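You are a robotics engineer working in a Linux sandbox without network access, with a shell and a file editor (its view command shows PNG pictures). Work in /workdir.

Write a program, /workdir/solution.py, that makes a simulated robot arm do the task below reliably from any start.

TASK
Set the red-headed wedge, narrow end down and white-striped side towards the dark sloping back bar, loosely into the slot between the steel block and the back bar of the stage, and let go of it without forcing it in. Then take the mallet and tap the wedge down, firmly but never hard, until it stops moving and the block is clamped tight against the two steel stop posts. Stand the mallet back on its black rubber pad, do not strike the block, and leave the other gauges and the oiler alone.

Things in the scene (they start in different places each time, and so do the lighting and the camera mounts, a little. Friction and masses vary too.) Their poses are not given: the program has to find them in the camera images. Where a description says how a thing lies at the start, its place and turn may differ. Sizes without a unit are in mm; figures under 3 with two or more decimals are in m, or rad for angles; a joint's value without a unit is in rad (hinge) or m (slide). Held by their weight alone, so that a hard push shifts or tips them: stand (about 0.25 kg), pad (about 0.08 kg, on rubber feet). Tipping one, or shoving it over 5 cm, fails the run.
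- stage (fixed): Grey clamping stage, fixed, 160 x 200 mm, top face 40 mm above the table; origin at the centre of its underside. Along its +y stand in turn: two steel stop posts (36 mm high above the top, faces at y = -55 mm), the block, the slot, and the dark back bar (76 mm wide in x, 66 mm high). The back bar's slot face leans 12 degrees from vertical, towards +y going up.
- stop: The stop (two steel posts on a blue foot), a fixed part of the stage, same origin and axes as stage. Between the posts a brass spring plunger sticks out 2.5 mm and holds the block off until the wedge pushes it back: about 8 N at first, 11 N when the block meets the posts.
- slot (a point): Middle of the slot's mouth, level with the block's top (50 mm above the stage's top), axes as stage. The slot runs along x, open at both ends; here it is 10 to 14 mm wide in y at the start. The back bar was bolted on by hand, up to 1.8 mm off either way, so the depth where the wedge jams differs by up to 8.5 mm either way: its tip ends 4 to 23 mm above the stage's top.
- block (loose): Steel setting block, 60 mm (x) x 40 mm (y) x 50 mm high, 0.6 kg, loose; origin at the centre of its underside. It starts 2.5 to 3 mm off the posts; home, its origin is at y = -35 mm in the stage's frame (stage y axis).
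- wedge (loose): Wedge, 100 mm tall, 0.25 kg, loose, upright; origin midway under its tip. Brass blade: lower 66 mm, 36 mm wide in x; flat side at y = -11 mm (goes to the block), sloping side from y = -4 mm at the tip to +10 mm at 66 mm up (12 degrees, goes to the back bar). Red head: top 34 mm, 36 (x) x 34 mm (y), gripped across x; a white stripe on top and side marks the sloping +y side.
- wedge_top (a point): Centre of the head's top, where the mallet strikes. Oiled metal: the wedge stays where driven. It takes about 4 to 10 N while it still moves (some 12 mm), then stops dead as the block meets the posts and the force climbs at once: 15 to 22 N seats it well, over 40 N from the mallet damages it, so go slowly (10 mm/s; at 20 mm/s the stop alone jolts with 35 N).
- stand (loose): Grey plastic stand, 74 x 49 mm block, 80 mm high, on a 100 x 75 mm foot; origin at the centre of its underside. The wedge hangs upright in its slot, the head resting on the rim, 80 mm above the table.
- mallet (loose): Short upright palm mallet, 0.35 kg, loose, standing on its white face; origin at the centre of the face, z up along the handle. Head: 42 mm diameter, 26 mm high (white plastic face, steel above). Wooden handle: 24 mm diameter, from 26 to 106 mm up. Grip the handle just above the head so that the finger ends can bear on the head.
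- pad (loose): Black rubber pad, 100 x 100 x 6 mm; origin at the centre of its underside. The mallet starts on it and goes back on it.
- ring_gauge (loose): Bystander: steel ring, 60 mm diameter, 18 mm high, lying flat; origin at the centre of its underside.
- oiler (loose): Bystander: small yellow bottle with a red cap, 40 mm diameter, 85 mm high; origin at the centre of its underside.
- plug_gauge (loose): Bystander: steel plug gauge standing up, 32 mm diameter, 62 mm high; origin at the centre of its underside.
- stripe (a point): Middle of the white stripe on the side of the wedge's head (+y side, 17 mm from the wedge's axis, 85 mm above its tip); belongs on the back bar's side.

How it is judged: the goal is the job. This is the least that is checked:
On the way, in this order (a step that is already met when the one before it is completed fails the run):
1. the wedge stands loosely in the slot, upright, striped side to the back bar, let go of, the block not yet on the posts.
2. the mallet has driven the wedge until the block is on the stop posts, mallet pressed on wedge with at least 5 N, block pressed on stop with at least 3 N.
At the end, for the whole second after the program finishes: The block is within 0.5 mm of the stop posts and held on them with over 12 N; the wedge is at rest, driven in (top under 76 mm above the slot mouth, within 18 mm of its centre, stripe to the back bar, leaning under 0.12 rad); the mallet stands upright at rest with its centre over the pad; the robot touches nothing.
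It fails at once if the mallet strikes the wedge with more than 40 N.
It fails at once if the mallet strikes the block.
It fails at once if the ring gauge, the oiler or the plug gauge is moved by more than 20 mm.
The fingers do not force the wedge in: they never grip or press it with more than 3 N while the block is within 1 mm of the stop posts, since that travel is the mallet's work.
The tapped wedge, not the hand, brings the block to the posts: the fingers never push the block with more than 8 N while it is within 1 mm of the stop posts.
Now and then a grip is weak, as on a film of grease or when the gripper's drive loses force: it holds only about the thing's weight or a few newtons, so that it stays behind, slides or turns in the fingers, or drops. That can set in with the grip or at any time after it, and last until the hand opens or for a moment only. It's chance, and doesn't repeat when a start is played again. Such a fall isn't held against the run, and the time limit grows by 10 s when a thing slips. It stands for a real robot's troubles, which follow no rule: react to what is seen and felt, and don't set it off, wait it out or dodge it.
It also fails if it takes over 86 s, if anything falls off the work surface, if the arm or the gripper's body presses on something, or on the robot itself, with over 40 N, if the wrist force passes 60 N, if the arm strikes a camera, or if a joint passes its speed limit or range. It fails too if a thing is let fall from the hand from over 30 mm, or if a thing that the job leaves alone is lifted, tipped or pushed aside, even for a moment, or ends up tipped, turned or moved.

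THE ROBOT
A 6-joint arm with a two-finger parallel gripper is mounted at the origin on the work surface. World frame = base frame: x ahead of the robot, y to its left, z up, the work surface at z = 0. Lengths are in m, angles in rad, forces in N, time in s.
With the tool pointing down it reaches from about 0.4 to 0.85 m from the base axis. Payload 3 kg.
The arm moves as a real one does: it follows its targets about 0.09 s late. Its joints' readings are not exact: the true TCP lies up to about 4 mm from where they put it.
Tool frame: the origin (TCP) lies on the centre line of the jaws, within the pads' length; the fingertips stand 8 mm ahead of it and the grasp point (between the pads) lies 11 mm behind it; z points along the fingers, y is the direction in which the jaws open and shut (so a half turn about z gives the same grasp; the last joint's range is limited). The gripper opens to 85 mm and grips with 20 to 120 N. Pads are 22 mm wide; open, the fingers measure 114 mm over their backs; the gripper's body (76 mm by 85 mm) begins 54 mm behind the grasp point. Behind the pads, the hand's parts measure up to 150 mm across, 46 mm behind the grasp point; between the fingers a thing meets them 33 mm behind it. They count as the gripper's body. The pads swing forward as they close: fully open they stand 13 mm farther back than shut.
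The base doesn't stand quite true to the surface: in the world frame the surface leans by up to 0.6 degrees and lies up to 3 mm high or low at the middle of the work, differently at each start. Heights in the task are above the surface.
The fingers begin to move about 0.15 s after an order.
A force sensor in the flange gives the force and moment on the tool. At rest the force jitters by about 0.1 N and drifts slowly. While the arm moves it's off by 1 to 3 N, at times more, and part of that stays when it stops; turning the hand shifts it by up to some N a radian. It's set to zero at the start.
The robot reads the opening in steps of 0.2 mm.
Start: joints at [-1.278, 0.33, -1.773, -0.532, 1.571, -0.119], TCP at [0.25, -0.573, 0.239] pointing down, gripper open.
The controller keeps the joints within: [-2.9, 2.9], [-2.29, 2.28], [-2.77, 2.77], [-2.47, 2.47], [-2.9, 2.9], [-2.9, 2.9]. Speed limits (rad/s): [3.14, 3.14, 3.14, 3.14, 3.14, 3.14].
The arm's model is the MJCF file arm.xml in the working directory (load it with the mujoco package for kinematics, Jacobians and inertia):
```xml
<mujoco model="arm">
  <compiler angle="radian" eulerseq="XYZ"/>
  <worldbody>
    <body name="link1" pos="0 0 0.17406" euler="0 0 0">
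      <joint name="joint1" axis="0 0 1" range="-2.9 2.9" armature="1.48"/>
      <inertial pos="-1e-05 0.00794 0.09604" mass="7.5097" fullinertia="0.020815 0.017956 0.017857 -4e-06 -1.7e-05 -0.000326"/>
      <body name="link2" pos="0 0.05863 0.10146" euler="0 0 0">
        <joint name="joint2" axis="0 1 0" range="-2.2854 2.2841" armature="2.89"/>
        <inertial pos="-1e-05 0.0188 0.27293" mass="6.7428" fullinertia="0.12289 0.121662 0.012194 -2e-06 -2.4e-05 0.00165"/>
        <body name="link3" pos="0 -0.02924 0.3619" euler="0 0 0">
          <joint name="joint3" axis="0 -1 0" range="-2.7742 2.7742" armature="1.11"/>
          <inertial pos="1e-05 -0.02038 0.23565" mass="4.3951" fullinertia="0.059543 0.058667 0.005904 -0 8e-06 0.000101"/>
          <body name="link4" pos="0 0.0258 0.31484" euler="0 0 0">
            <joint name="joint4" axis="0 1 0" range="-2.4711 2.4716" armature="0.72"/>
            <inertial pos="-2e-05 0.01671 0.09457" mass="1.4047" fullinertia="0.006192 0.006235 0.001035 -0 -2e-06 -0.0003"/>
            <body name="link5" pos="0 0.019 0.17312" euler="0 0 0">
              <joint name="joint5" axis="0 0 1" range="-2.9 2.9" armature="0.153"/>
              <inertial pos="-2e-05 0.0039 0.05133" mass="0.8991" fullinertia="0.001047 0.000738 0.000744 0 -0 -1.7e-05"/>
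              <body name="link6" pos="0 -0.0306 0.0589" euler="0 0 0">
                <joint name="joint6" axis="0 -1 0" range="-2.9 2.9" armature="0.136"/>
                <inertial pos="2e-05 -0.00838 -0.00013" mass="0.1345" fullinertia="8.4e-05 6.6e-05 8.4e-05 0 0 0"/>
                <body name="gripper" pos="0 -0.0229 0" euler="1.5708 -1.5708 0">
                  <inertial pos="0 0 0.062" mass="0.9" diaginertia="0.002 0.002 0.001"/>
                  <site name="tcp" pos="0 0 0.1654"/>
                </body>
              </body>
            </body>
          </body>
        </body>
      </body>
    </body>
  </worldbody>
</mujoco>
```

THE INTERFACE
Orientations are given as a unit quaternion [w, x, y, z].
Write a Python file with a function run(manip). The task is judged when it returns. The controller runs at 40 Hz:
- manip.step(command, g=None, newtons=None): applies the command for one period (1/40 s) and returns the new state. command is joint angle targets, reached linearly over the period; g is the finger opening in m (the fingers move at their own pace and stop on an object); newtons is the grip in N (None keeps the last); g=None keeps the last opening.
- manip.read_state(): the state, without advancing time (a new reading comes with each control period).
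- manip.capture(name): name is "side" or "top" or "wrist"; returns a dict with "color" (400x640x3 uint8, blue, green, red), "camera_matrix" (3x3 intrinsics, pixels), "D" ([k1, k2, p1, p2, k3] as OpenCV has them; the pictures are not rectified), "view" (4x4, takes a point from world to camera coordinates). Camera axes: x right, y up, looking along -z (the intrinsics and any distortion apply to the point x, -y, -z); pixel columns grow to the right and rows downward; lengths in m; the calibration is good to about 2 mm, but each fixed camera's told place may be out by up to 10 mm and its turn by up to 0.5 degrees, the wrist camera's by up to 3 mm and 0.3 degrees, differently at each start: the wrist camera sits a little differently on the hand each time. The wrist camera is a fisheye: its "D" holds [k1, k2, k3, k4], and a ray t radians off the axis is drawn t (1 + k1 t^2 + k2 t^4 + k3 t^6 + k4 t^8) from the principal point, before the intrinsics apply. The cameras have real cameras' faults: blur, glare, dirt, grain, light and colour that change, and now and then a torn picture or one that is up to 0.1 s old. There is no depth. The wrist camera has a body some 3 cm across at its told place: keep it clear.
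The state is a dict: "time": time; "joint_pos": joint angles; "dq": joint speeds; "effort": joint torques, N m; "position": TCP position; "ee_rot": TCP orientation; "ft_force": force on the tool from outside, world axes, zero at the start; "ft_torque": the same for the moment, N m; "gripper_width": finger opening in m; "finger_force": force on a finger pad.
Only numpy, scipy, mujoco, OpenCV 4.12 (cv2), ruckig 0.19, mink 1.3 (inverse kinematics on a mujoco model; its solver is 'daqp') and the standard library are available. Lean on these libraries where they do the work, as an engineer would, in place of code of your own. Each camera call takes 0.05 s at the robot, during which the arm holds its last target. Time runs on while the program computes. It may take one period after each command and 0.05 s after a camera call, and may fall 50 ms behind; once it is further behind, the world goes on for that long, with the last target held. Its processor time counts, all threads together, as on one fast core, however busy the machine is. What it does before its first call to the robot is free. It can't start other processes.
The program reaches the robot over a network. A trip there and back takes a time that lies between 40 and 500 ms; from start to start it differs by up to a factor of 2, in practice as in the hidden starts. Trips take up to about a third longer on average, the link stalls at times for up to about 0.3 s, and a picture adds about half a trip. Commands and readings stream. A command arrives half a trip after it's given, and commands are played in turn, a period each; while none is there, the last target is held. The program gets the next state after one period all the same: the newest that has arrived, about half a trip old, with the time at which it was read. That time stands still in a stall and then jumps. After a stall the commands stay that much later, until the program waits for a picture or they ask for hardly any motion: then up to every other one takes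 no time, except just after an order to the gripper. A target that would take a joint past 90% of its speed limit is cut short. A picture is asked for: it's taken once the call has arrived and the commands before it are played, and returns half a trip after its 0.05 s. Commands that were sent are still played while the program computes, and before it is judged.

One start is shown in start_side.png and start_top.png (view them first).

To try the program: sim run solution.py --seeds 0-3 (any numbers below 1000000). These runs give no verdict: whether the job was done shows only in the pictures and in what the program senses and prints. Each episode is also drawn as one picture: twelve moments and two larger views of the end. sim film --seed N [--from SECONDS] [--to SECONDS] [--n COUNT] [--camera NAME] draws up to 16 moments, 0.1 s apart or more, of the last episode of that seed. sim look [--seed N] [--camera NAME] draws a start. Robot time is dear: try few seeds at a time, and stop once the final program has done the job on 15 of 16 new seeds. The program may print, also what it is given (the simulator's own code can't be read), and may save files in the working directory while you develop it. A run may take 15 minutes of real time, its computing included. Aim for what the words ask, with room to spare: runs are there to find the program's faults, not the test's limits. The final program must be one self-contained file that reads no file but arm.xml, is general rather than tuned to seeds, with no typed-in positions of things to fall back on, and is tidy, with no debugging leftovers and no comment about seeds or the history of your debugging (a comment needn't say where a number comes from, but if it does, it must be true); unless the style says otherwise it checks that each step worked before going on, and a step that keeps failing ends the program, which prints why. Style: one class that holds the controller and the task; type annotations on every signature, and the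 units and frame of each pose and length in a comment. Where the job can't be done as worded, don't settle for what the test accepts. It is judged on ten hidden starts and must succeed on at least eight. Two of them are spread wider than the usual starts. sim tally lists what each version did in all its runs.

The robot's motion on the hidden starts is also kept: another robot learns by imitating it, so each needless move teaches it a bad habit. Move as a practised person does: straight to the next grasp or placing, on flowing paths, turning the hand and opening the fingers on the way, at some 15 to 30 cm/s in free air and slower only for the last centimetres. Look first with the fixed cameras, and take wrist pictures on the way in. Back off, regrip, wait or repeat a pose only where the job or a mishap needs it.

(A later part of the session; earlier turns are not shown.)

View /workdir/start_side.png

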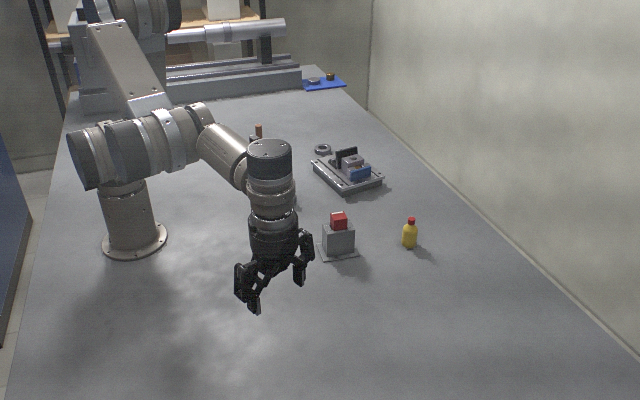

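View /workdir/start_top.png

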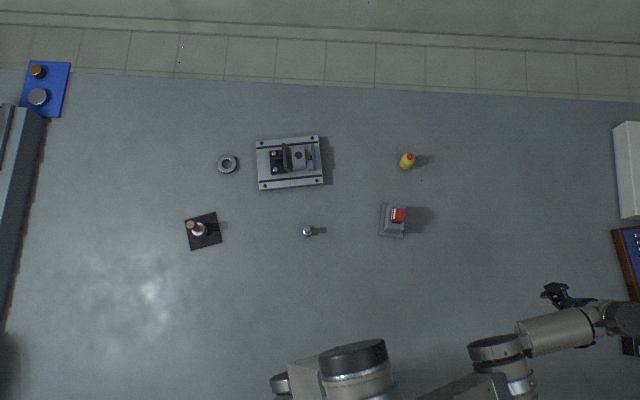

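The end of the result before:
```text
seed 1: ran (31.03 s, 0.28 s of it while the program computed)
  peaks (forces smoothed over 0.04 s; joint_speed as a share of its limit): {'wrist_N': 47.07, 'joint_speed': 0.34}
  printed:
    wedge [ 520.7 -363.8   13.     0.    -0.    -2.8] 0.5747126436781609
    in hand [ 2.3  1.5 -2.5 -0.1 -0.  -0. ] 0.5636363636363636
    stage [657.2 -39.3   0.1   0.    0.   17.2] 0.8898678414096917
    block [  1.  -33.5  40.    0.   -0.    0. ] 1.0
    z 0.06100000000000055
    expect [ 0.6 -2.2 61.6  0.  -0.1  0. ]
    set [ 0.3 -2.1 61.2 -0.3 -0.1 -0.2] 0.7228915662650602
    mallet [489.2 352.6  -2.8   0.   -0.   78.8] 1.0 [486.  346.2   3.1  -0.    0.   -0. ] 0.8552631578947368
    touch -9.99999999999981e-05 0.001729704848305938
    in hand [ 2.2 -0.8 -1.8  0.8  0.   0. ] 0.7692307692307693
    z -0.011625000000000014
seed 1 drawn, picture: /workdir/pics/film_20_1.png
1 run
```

```bash
cd /workdir; cat > pl.py <<'E'
import sys
exec(open('dvis.py').read())
import mujoco
m=mujoco.MjModel.from_xml_path('arm.xml');dd=mujoco.MjData(m)
def fk(q): dd.qpos[:]=q;mujoco.mj_kinematics(m,dd);return dd.site_xpos[0].copy()
def dump(d,a,b,st=1):
    mk={i:n for n,i in d['marks']}
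    for i in range(a,min(b,len(d['log'])),st):
        q,g,s=d['log'][i];c=fk(q)
        print(i,f"{s['time']:.3f} z={c[2]*1000:.1f} e={((s['position']-c)*1000).round(1)} F={s['ft_force'].round(1)} w={s['gripper_width']*1000:.1f} ff={s['finger_force']:.0f}",*[mk[k] for k in range(i,i+st) if k in mk])
def plot(d,f='pics/p.png'):
    L=d['log'];t=np.array([l[2]['time'] for l in L]);W=1800
    P=np.array([l[2]['position'] for l in L]);F=np.array([l[2]['ft_force'] for l in L]);C=np.array([fk(l[0]) for l in L])
    rows=[('F',F,-12,35),('z',P[:,2:]*1000,0,320),('speed',np.linalg.norm(np.diff(C,axis=0,prepend=C[:1]),axis=1)[:,None]*40,0,.4),('grip',np.array([[l[2]['gripper_width']*1000,l[2]['finger_force']] for l in L]),0,100)]
    out=[]
    for n,Y,lo,hi in rows:
        H=360 if n=='F' else 170
        im=np.full((H,W,3),255,np.uint8)
        for v in (range(-10,35,5) if n=='F' else np.linspace(lo,hi,5)): y=int(H-(v-lo)/(hi-lo)*H);cv2.line(im,(0,y),(W,y),(225,225,225));cv2.putText(im,f'{v:g}',(0,y),0,.35,(0,0,0))
        for s in range(int(t[-1])+1): x=int(s/t[-1]*W);cv2.line(im,(x,0),(x,H),(235,235,235));cv2.putText(im,str(s),(x,H-2),0,.35,(0,0,0))
        for k in range(Y.shape[1]): cv2.polylines(im,[np.c_[t/t[-1]*W,H-(Y[:,k]-lo)/(hi-lo)*H].astype(np.int32)],False,[(0,0,255),(0,160,0),(255,0,0)][k])
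        cv2.putText(im,n,(40,15),0,.5,(0,0,0));out.append(im)
    cv2.imwrite(f,np.vstack(out))
if __name__=='__main__':
    d=load(f'data/r{sys.argv[1]}.pkl');plot(d)
    if len(sys.argv)>2: dump(d,*map(int,sys.argv[2:]))
    else: print(d['marks'])
    tile([cv2.convertScaleAbs(cv2.resize(p['color'][100:300,220:420],None,fx=2.4,fy=2.4,interpolation=cv2.INTER_CUBIC),alpha=min(2.5,120/np.median(p['color'][50:200,220:420]))) for p in d['pics'] if p['name']=='wrist'],4)
E
python pl.py 1
```

View /workdir/pics/p.png

View /workdir/pics/m.png

View /workdir/pics/film_20_1.png

```text
[('close', 110), ('lift', 139), ('insert', 232), ('creep', 258), ('seated', 368), ('open', 384), ('touch', 597), ('touched', 624), ('lift', 653), ('drive', 787), ('driven', 896), ('back', 936), ('put', 1045), ('open', 1068)]
```

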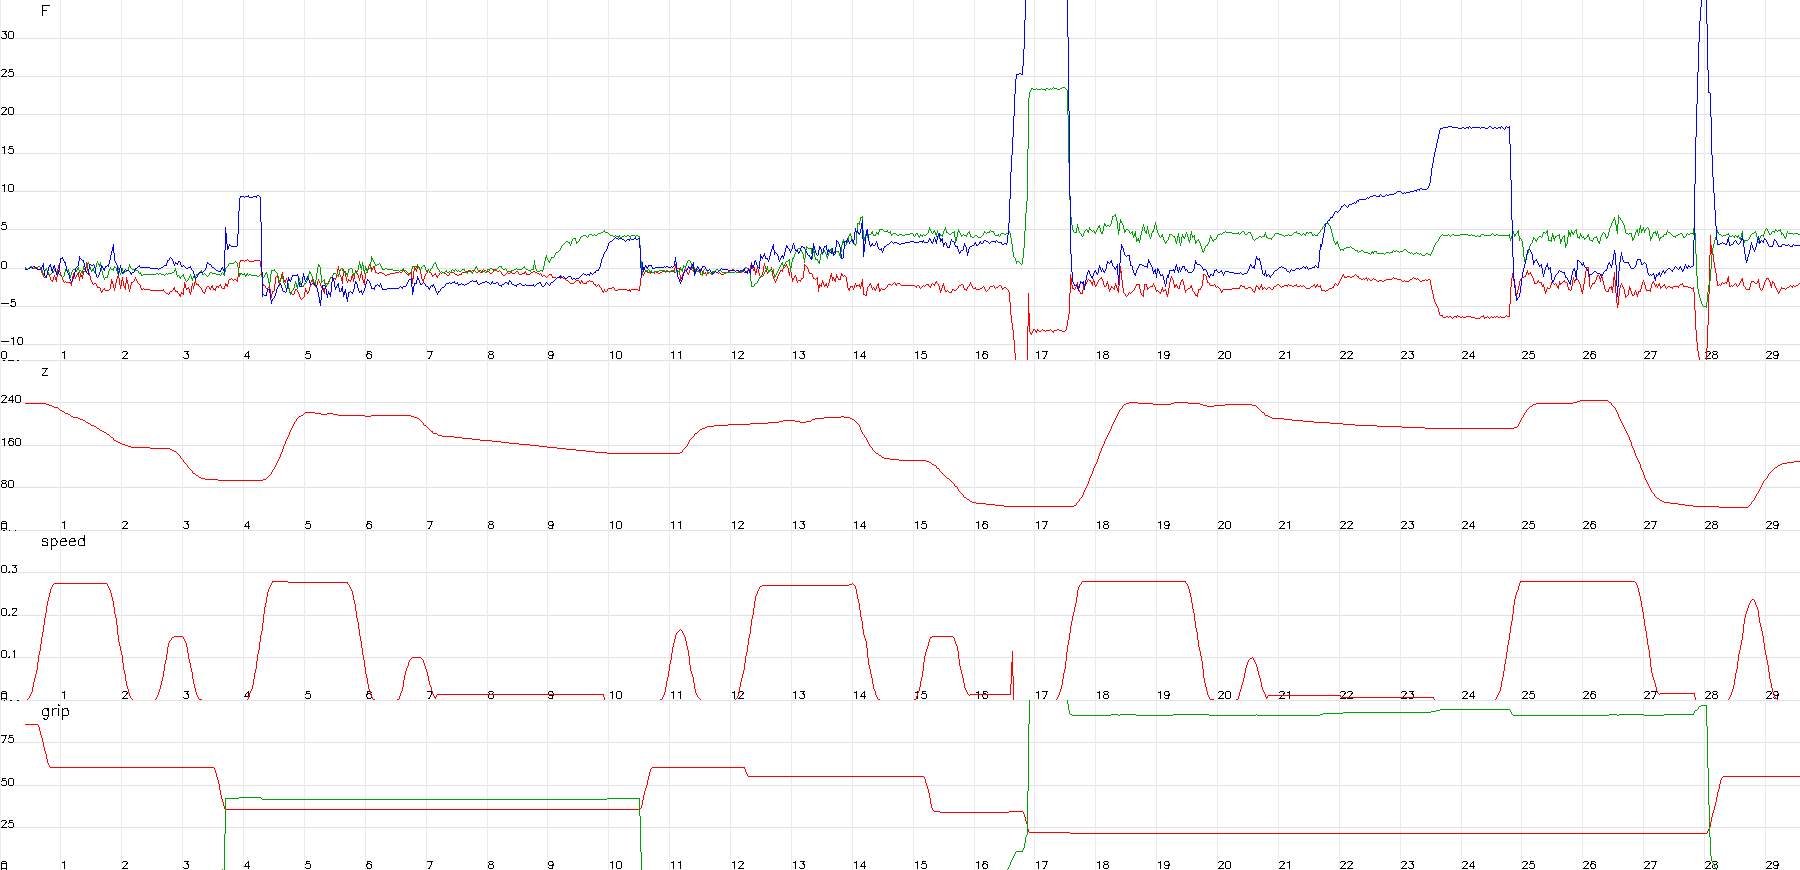

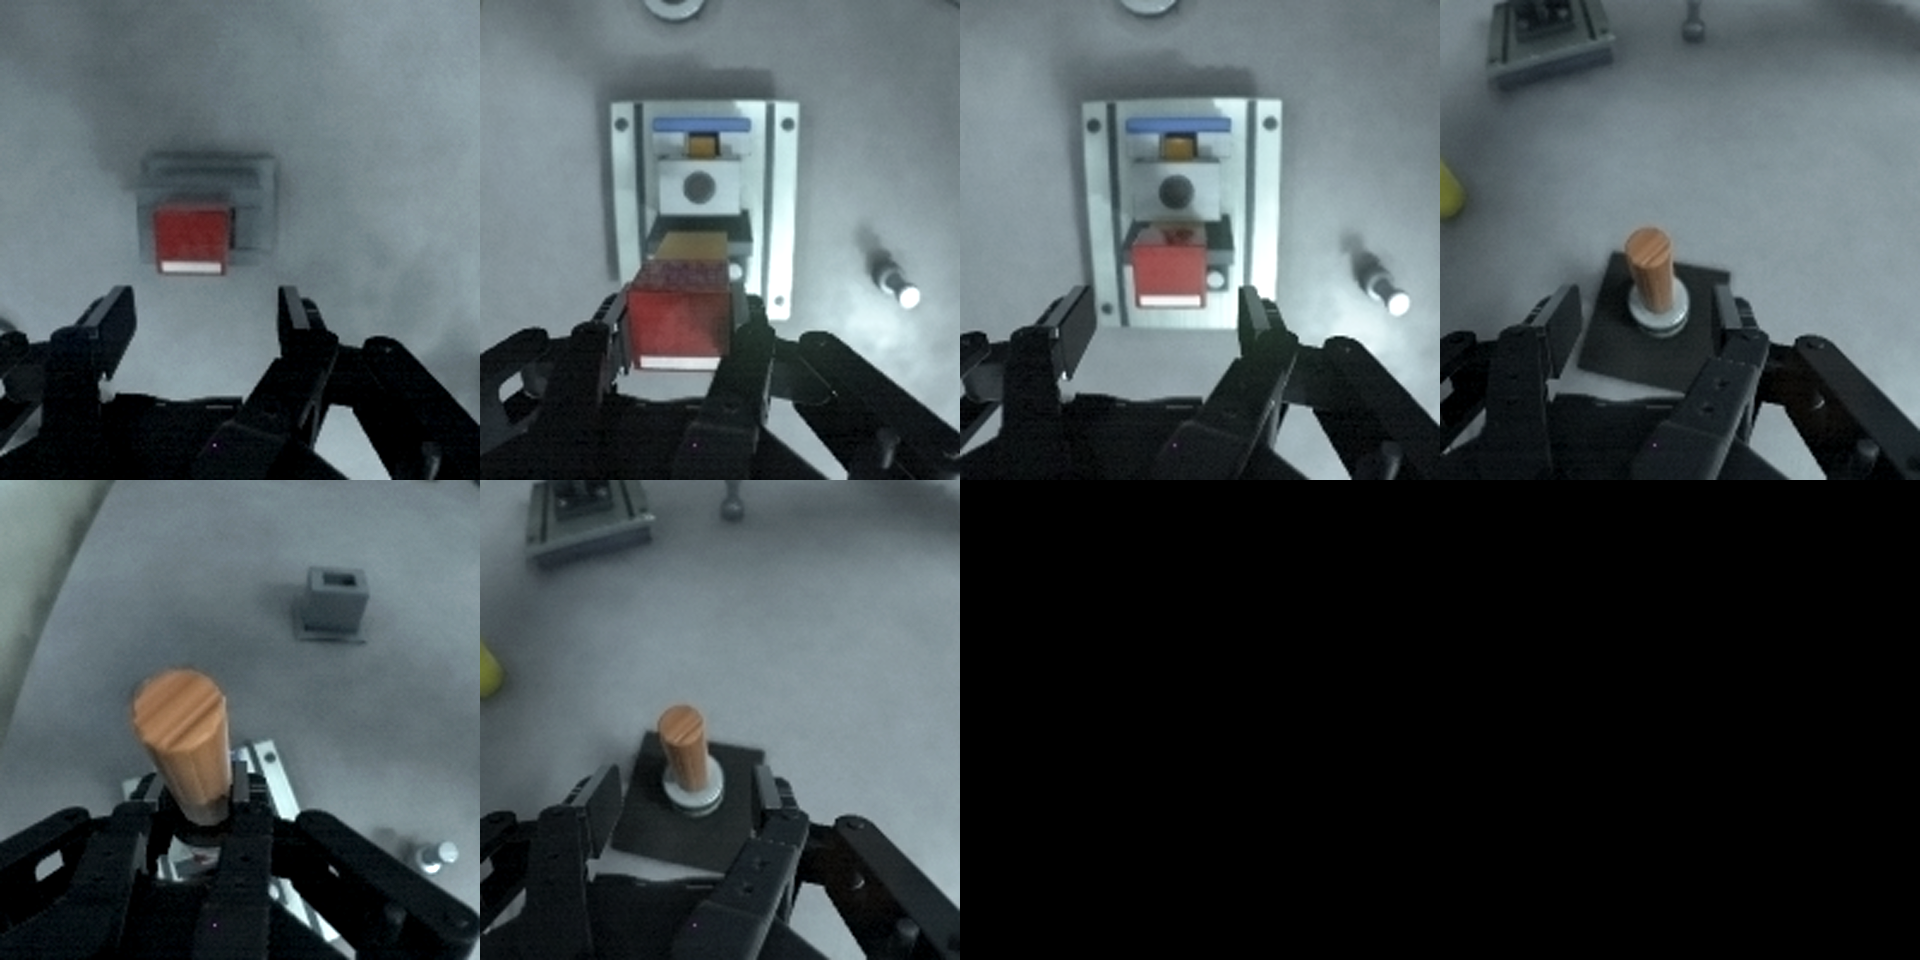

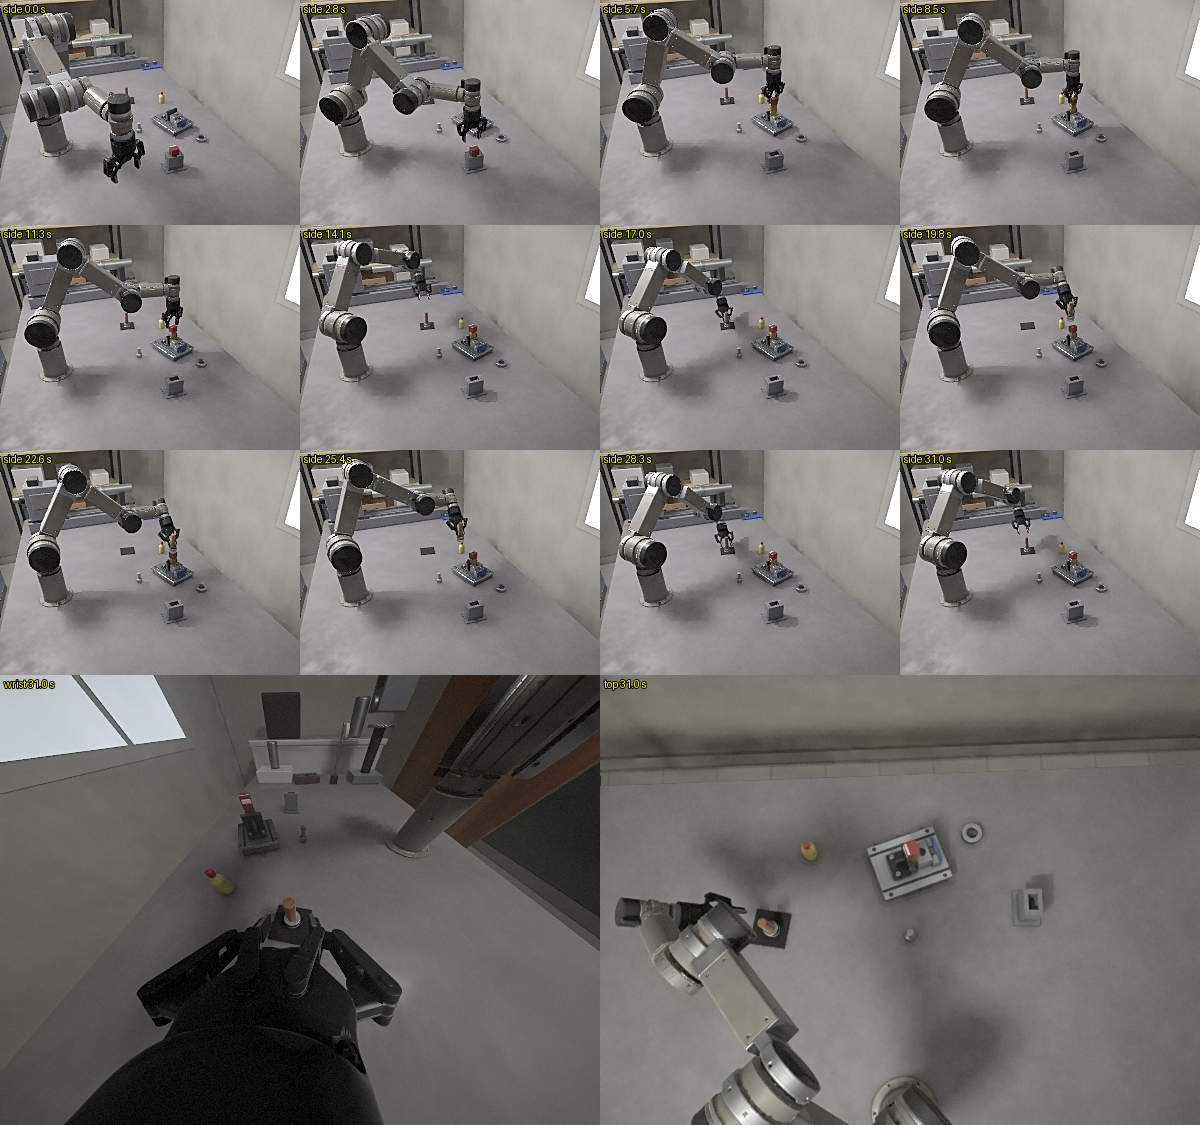

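```bash
cd /workdir; python pl.py 1 110 150 2; echo; python pl.py 1 250 392 4; echo; python pl.py 1 616 660; echo;  python pl.py 1 815 890 4; python pl.py 1 888 908; echo; python pl.py 1 1060 1082
```

```text
110 3.333 z=93.0 e=[4.5 1.7 3.6] F=[-3.1 -0.8 -0.6] w=60.0 ff=0 close
112 3.375 z=93.0 e=[4.3 1.  2.9] F=[-2.9 -0.8 -0.2] w=60.0 ff=0
114 3.433 z=93.0 e=[3.5 0.5 2.3] F=[-2.6 -0.9  0.5] w=60.0 ff=0
116 3.483 z=93.0 e=[2.7 0.3 1.8] F=[-2.3 -0.7  0.1] w=60.0 ff=0
118 3.533 z=93.0 e=[2.  0.2 1.4] F=[-2.9 -0.7 -0.2] w=58.6 ff=0
120 3.583 z=93.0 e=[ 1.5 -0.   1.1] F=[-2.5 -0.8 -0.5] w=51.8 ff=0
122 3.625 z=93.0 e=[ 1.1 -0.1  0.9] F=[-2.2 -0.9 -0.4] w=45.5 ff=0
124 3.683 z=93.0 e=[ 0.7 -0.2  0.6] F=[-2.7 -1.  -0.5] w=36.8 ff=0
126 3.733 z=93.0 e=[ 0.8 -0.4  0.8] F=[-2.4  0.2  2.5] w=35.3 ff=42
128 3.775 z=93.0 e=[ 0.7 -0.4  0.7] F=[-1.4  0.6  3. ] w=35.3 ff=42
130 3.833 z=93.0 e=[ 0.7 -0.5  0.8] F=[-1.6  0.6  2.8] w=35.3 ff=42
132 3.875 z=93.0 e=[ 0.6 -0.5  0.8] F=[-1.5  0.8  2.8] w=35.3 ff=42
134 3.933 z=93.0 e=[ 0.5 -0.5  0.7] F=[ 0.5 -1.1  8.9] w=35.3 ff=43
136 3.983 z=93.0 e=[ 0.5 -0.5  0.7] F=[ 0.9 -0.8  9.4] w=35.3 ff=43
138 4.033 z=93.0 e=[ 0.5 -0.5  0.7] F=[ 1.  -1.1  9.4] w=35.3 ff=43 lift
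140 4.083 z=93.1 e=[ 0.5 -0.5  0.6] F=[ 0.9 -0.9  9.5] w=35.3 ff=43
142 4.125 z=94.0 e=[ 0.5 -0.5 -0.3] F=[ 0.8 -1.   9.2] w=35.3 ff=43
144 4.175 z=96.3 e=[ 0.5 -0.5 -2.7] F=[ 1.  -0.9  9.3] w=35.3 ff=43
146 4.233 z=100.8 e=[ 0.5 -0.5 -7.2] F=[ 1.  -1.1  9.5] w=35.3 ff=43
148 4.275 z=107.6 e=[  0.5  -0.5 -13.9] F=[ 0.9 -0.9  9.2] w=35.3 ff=43

250 6.975 z=182.2 e=[ 1.2 -0.3 15.5] F=[-1.2  0.4 -2. ] w=35.3 ff=41
254 7.083 z=177.5 e=[ 0.6 -0.2  8.7] F=[-0.7 -0.1 -2.2] w=35.3 ff=41
258 7.183 z=176.3 e=[ 0.2 -0.1  2.7] F=[-1.2 -0.  -3.5] w=35.3 ff=41 creep
262 7.275 z=175.1 e=[ 0.1 -0.1  1.7] F=[-0.5 -0.6 -2.5] w=35.3 ff=41
266 7.383 z=173.9 e=[ 0.2 -0.   1.8] F=[-0.8 -0.5 -1.9] w=35.3 ff=41
270 7.483 z=172.7 e=[ 0.1 -0.   1.8] F=[-0.8 -0.2 -2. ] w=35.3 ff=41
274 7.583 z=171.5 e=[ 0.1 -0.   1.8] F=[-0.8 -0.3 -2. ] w=35.3 ff=41
278 7.683 z=170.3 e=[ 0.1 -0.   1.7] F=[-0.4 -0.7 -1.9] w=35.3 ff=41
282 7.775 z=169.1 e=[ 0.  -0.   1.8] F=[-0.3 -0.3 -1.7] w=35.3 ff=41
286 7.883 z=167.9 e=[-0.1  0.2  1.7] F=[-0.4 -0.3 -2.2] w=35.3 ff=41
290 7.983 z=166.7 e=[-0.1  0.6  1.7] F=[-0.4 -0.6 -1.7] w=35.3 ff=41
294 8.083 z=165.5 e=[-0.1  1.   1.7] F=[-0.6 -0.2 -1.8] w=35.3 ff=41
298 8.175 z=164.3 e=[-0.1  1.3  1.8] F=[-0.4 -0.1 -1.8] w=35.3 ff=41
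302 8.275 z=163.1 e=[-0.1  1.7  1.8] F=[-1.  -0.2 -2.1] w=35.3 ff=41
306 8.375 z=161.9 e=[-0.1  2.   1.8] F=[-0.8 -0.4 -1.6] w=35.3 ff=41
310 8.483 z=160.7 e=[-0.   2.4  1.7] F=[-0.5 -0.1 -2.4] w=35.3 ff=41
314 8.583 z=159.5 e=[0.1 2.4 1.6] F=[-0.7 -0.  -2.3] w=35.3 ff=41
318 8.675 z=158.3 e=[0.2 2.4 1.8] F=[-0.8 -0.3 -2.3] w=35.3 ff=41
322 8.783 z=157.1 e=[0.1 2.4 1.6] F=[-0.4  1.  -2.3] w=35.3 ff=41
326 8.875 z=155.9 e=[0.1 1.4 1.7] F=[-0.8 -0.3 -1.9] w=35.3 ff=41
330 8.983 z=154.7 e=[0.  0.8 1.7] F=[-1.3  1.6 -1.9] w=35.3 ff=41
334 9.075 z=153.5 e=[0.  0.7 1.7] F=[-1.2  1.4 -1.8] w=35.3 ff=41
338 9.183 z=152.3 e=[0.  0.6 1.6] F=[-1.2  2.3 -1.3] w=35.3 ff=41
342 9.283 z=151.1 e=[0.  0.5 1.6] F=[-1.5  3.3 -1.3] w=35.3 ff=41
346 9.375 z=149.9 e=[0.  0.5 1.7] F=[-2.   3.  -1.1] w=35.3 ff=41
350 9.475 z=148.7 e=[0.  0.5 1.7] F=[-1.6  3.2 -1.4] w=35.3 ff=41
354 9.583 z=147.5 e=[0.  0.4 1.6] F=[-2.   4.3 -0.7] w=35.3 ff=41
358 9.675 z=146.3 e=[0.  0.4 1.7] F=[-1.6  4.3 -1. ] w=35.3 ff=41
362 9.783 z=145.1 e=[0.  0.4 1.6] F=[-2.2  4.2 -0.6] w=35.3 ff=41
366 9.875 z=143.9 e=[0.1 0.4 1.8] F=[-2.7  4.6  0.9] w=35.3 ff=41 seated
370 9.975 z=143.6 e=[0.3 0.3 1.3] F=[-3.   4.6  2.6] w=35.3 ff=42
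374 10.075 z=143.6 e=[0.4 0.3 0.7] F=[-2.6  4.1  3.7] w=35.3 ff=42
378 10.183 z=143.6 e=[0.4 0.3 0.6] F=[-2.8  4.2  3.8] w=35.3 ff=42
382 10.275 z=143.6 e=[0.4 0.3 0.6] F=[-2.9  4.1  3.5] w=35.3 ff=42 open
386 10.375 z=143.6 e=[0.5 0.3 0.6] F=[-2.8  4.2  3.7] w=35.3 ff=42
390 10.483 z=143.6 e=[0.5 0.3 0.6] F=[-2.9  4.1  3.9] w=35.3 ff=42

616 16.425 z=44.2 e=[-0.1  0.2  1.7] F=[-2.3  4.1  3.4] w=33.9 ff=0
617 16.450 z=43.9 e=[-0.1  0.2  1.7] F=[-2.3  4.5  3.3] w=33.9 ff=0
618 16.475 z=43.6 e=[-0.   0.1  1.7] F=[-2.7  4.5  3.1] w=33.9 ff=0
619 16.500 z=43.3 e=[-0.   0.1  1.7] F=[-2.6  4.4  3.3] w=33.9 ff=0
620 16.525 z=43.0 e=[-0.   0.1  1.7] F=[-2.6  4.5  3. ] w=33.9 ff=0
621 16.542 z=42.7 e=[-0.   0.1  1.8] F=[-2.8  4.5  3.5] w=33.9 ff=0
622 16.575 z=42.4 e=[0.  0.1 1.7] F=[-3.2  4.8  6.6] w=34.1 ff=2
623 16.600 z=42.1 e=[0.1 0.1 1.8] F=[-5.5  4.3 11.5] w=34.1 ff=4
624 16.625 z=45.0 e=[ 0.2  0.2 -1.1] F=[-7.7  2.7 15.8] w=34.1 ff=6 touched
625 16.642 z=45.0 e=[ 0.3  0.2 -1.1] F=[-8.6  1.5 18.4] w=34.1 ff=7
626 16.675 z=45.0 e=[ 0.4  0.2 -1.3] F=[-12.4   1.2  24.1] w=34.1 ff=10
627 16.700 z=45.0 e=[ 0.4  0.2 -1.3] F=[-13.6   0.5  25.3] w=34.1 ff=11
628 16.717 z=45.0 e=[ 0.4  0.3 -1.3] F=[-13.4   0.8  25.3] w=34.1 ff=11
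629 16.750 z=45.0 e=[ 0.4  0.2 -1.3] F=[-13.6   0.7  25.5] w=34.1 ff=11
630 16.775 z=45.0 e=[ 0.4  0.3 -1.3] F=[-13.3   0.5  25.3] w=34.1 ff=11
631 16.800 z=45.0 e=[ 0.4  0.3 -1.3] F=[-13.5   0.6  25.3] w=34.1 ff=11
632 16.825 z=45.0 e=[ 0.4  0.3 -1.3] F=[-16.8   3.3  29.7] w=32.7 ff=13
633 16.850 z=45.0 e=[ 0.4  0.4 -1.2] F=[-19.2   6.3  39.9] w=29.5 ff=18
634 16.875 z=45.0 e=[ 0.6  0.4 -1.1] F=[-13.8   9.5  45.5] w=26.1 ff=21
635 16.900 z=45.0 e=[ 0.9  0.4 -0.9] F=[-3.3 21.7 46. ] w=22.5 ff=71
636 16.917 z=45.0 e=[ 1.   0.3 -0.8] F=[-8.2 22.7 44.7] w=21.8 ff=101
637 16.950 z=45.0 e=[ 1.   0.3 -0.8] F=[-8.7 23.4 46.4] w=21.8 ff=102
638 16.975 z=45.0 e=[ 1.   0.3 -0.8] F=[-8.  23.4 45.7] w=21.8 ff=102
639 17.000 z=45.0 e=[ 1.   0.3 -0.8] F=[-8.1 23.3 46.2] w=21.8 ff=102
640 17.025 z=45.0 e=[ 1.   0.3 -0.8] F=[-8.4 23.5 46. ] w=21.8 ff=102
641 17.050 z=45.0 e=[ 1.   0.3 -0.9] F=[-8.  23.3 46. ] w=21.8 ff=102
642 17.067 z=45.0 e=[ 0.9  0.3 -0.9] F=[-8.3 23.3 45.9] w=21.8 ff=102
643 17.100 z=45.0 e=[ 1.   0.3 -0.8] F=[-8.2 23.5 46. ] w=21.8 ff=102
644 17.117 z=45.0 e=[ 1.   0.3 -0.8] F=[-8.1 23.3 45.9] w=21.8 ff=102
645 17.142 z=45.0 e=[ 1.   0.3 -0.8] F=[-8.1 23.3 45.9] w=21.8 ff=102
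646 17.167 z=45.0 e=[ 1.   0.3 -0.8] F=[-8.2 23.1 45.9] w=21.8 ff=102
647 17.192 z=45.0 e=[ 1.   0.3 -0.8] F=[-8.2 23.5 45.9] w=21.8 ff=102
648 17.217 z=45.0 e=[ 1.   0.3 -0.8] F=[-8.2 23.3 46.1] w=21.8 ff=102
649 17.250 z=45.0 e=[ 1.   0.4 -0.8] F=[-8.1 23.4 46. ] w=21.8 ff=102
650 17.267 z=45.0 e=[ 1.   0.3 -0.8] F=[-8.1 23.4 45.9] w=21.8 ff=102
651 17.300 z=45.0 e=[ 1.   0.3 -0.8] F=[-8.4 23.6 45.9] w=21.8 ff=102
652 17.317 z=45.0 e=[ 1.   0.3 -0.8] F=[-8.2 23.4 46.1] w=21.8 ff=102
653 17.350 z=45.0 e=[ 1.   0.3 -0.9] F=[-8.2 23.4 45.8] w=21.8 ff=102 lift
654 17.367 z=45.1 e=[ 1.   0.3 -1. ] F=[-8.  23.3 45.9] w=21.8 ff=102
655 17.400 z=45.4 e=[ 1.   0.3 -1.3] F=[-8.2 23.4 46.1] w=21.8 ff=102
656 17.425 z=46.0 e=[ 1.   0.3 -1.8] F=[-8.1 23.4 45.9] w=21.8 ff=102
657 17.450 z=46.9 e=[ 1.   0.3 -2.8] F=[-8.2 23.5 46.1] w=21.8 ff=102
658 17.475 z=48.4 e=[ 1.   0.3 -4.2] F=[-8.3 23.5 46.1] w=21.8 ff=102
659 17.500 z=50.3 e=[ 1.   0.3 -6.2] F=[-8.1 23.4 45.9] w=21.8 ff=102

815 21.542 z=202.2 e=[0.  0.  1.4] F=[-2.3  4.6  0. ] w=21.5 ff=91
819 21.633 z=201.2 e=[0.  0.  1.5] F=[-2.2  4.3  0.1] w=21.5 ff=91
823 21.742 z=200.2 e=[ 0.3 -0.1  2. ] F=[-2.9  5.5  4.3] w=21.5 ff=92
827 21.842 z=199.2 e=[ 0.4 -0.2  2.3] F=[-2.7  5.6  6.3] w=21.5 ff=92
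831 21.933 z=198.2 e=[ 0.4 -0.2  2.4] F=[-2.1  3.1  7.4] w=21.5 ff=92
835 22.042 z=197.3 e=[ 0.4 -0.3  2.3] F=[-1.3  2.4  8. ] w=21.5 ff=92
839 22.142 z=196.8 e=[ 0.3 -0.3  1.6] F=[-1.1  2.7  7.9] w=21.5 ff=92
843 22.242 z=196.3 e=[ 0.2 -0.3  1.4] F=[-1.   2.5  8.5] w=21.5 ff=92
847 22.333 z=195.8 e=[ 0.2 -0.4  1.4] F=[-1.3  2.2  9. ] w=21.5 ff=92
851 22.442 z=195.3 e=[ 0.2 -0.3  1.3] F=[-1.3  2.   9.1] w=21.5 ff=92
855 22.542 z=194.8 e=[ 0.2 -0.3  1.4] F=[-1.5  2.2  9.4] w=21.5 ff=92
859 22.633 z=194.3 e=[ 0.2 -0.3  1.4] F=[-1.8  1.9  9.4] w=21.5 ff=92
863 22.742 z=193.8 e=[ 0.2 -0.3  1.4] F=[-1.6  1.8  9.3] w=21.5 ff=93
867 22.833 z=193.3 e=[ 0.2 -0.4  1.5] F=[-1.5  2.   9.6] w=21.5 ff=93
871 22.942 z=192.8 e=[ 0.2 -0.3  1.4] F=[-1.4  2.3  9.9] w=21.5 ff=93
875 23.042 z=192.3 e=[ 0.3 -0.3  1.4] F=[-1.8  2.1  9.8] w=21.5 ff=93
879 23.133 z=191.8 e=[ 0.3 -0.3  1.5] F=[-1.8  2.   9.9] w=21.5 ff=93
883 23.233 z=191.3 e=[ 0.3 -0.3  1.5] F=[-1.4  1.9 10.1] w=21.5 ff=93
887 23.333 z=190.8 e=[ 0.3 -0.3  1.6] F=[-1.8  1.9 10.4] w=21.5 ff=93
888 23.367 z=190.7 e=[ 0.3 -0.3  1.5] F=[-1.6  1.6 10.3] w=21.5 ff=93
889 23.392 z=190.6 e=[ 0.3 -0.3  1.5] F=[-1.6  1.7 10.2] w=21.5 ff=93
890 23.417 z=190.4 e=[ 0.3 -0.3  1.5] F=[-1.5  1.8 10.3] w=21.5 ff=93
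891 23.433 z=190.3 e=[ 0.3 -0.4  1.6] F=[-1.6  1.9 10.3] w=21.5 ff=93
892 23.467 z=190.2 e=[ 0.3 -0.4  1.5] F=[-1.5  1.7 10.5] w=21.5 ff=93
893 23.492 z=190.1 e=[ 0.3 -0.4  1.5] F=[-1.6  1.6 11.3] w=21.5 ff=93
894 23.517 z=189.9 e=[ 0.4 -0.3  1.7] F=[-2.7  2.  12.7] w=21.5 ff=93
895 23.542 z=189.8 e=[ 0.4 -0.4  1.8] F=[-3.6  2.6 14. ] w=21.5 ff=93
896 23.567 z=189.8 e=[ 0.4 -0.3  1.7] F=[-4.3  2.9 14.8] w=21.5 ff=93 driven
897 23.592 z=189.8 e=[ 0.5 -0.4  1.7] F=[-4.8  3.3 16. ] w=21.5 ff=94
898 23.608 z=189.8 e=[ 0.5 -0.3  1.7] F=[-5.1  3.5 16.6] w=21.5 ff=94
899 23.642 z=189.8 e=[ 0.6 -0.3  1.7] F=[-5.9  3.9 17.8] w=21.5 ff=94
900 23.667 z=189.8 e=[ 0.6 -0.3  1.7] F=[-6.2  4.1 18.2] w=21.5 ff=94
901 23.692 z=189.8 e=[ 0.6 -0.3  1.6] F=[-6.2  4.3 18.2] w=21.5 ff=94
902 23.717 z=189.8 e=[ 0.6 -0.3  1.6] F=[-6.4  4.2 18.3] w=21.5 ff=94
903 23.742 z=189.8 e=[ 0.6 -0.3  1.7] F=[-6.5  4.2 18.3] w=21.5 ff=94
904 23.767 z=189.8 e=[ 0.6 -0.3  1.7] F=[-6.3  4.3 18.4] w=21.5 ff=94
905 23.792 z=189.8 e=[ 0.6 -0.3  1.6] F=[-6.5  4.3 18.4] w=21.5 ff=94
906 23.808 z=189.8 e=[ 0.6 -0.3  1.6] F=[-6.4  4.3 18.5] w=21.5 ff=94
907 23.833 z=189.8 e=[ 0.6 -0.3  1.7] F=[-6.4  4.1 18.5] w=21.5 ff=94

1060 27.658 z=45.0 e=[ 0.4 -0.5  2.4] F=[-2.4  4.  -0.3] w=21.5 ff=91
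1061 27.683 z=44.6 e=[ 0.4 -0.4  2.4] F=[-2.4  4.1  0.4] w=21.5 ff=91
1062 27.717 z=44.2 e=[ 0.3 -0.3  2.2] F=[-2.4  4.6 -0. ] w=21.5 ff=91
1063 27.742 z=43.9 e=[ 0.2 -0.3  2.2] F=[-2.6  4.3  0.3] w=21.5 ff=91
1064 27.767 z=43.5 e=[ 0.2 -0.2  2.2] F=[-2.6  4.5  0. ] w=21.5 ff=91
1065 27.783 z=43.1 e=[ 0.2 -0.2  2.3] F=[-2.6  4.5  0.2] w=21.5 ff=91
1066 27.817 z=42.7 e=[ 0.1 -0.1  2.2] F=[-2.5  4.4  0.3] w=21.5 ff=91
1067 27.842 z=42.4 e=[ 0.1 -0.1  2.2] F=[-3.6  5.9  7. ] w=21.5 ff=92
1068 27.858 z=42.4 e=[0.2 0.  2.1] F=[-7.3  3.2 15. ] w=21.5 ff=94 open
1069 27.883 z=42.4 e=[0.2 0.1 2. ] F=[-10.4  -2.5  23.6] w=21.5 ff=95
1070 27.917 z=42.4 e=[0.4 0.3 1.9] F=[-13.3  -3.6  31.5] w=21.5 ff=96
1071 27.942 z=42.4 e=[0.5 0.3 1.9] F=[-14.8  -4.5  36.4] w=21.5 ff=97
1072 27.967 z=42.4 e=[0.6 0.4 1.8] F=[-14.9  -4.9  37.2] w=21.5 ff=97
1073 27.983 z=42.4 e=[0.6 0.5 1.9] F=[-14.7  -5.1  37.1] w=21.5 ff=97
1074 28.017 z=42.4 e=[0.7 0.5 1.9] F=[-14.5  -5.   36.7] w=21.5 ff=97
1075 28.033 z=42.4 e=[0.7 0.5 1.9] F=[-14.3  -5.1  36.5] w=21.5 ff=97
1076 28.067 z=42.4 e=[0.7 0.5 1.8] F=[-6.  -2.6 22.9] w=23.0 ff=48
1077 28.092 z=42.4 e=[1.1 0.4 1.8] F=[ 4.3 -1.5 22.8] w=26.1 ff=10
1078 28.117 z=42.4 e=[1.2 0.7 1.8] F=[ 2.   1.1 16.7] w=29.8 ff=6
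1079 28.133 z=42.4 e=[1.3 0.6 1.7] F=[ 2.4  2.2 13. ] w=32.4 ff=5
1080 28.158 z=42.4 e=[1.2 0.7 1.5] F=[0.4 3.5 8.7] w=36.1 ff=3
1081 28.192 z=42.4 e=[1.  0.6 1.2] F=[-1.   4.3  4.4] w=41.1 ff=1
```

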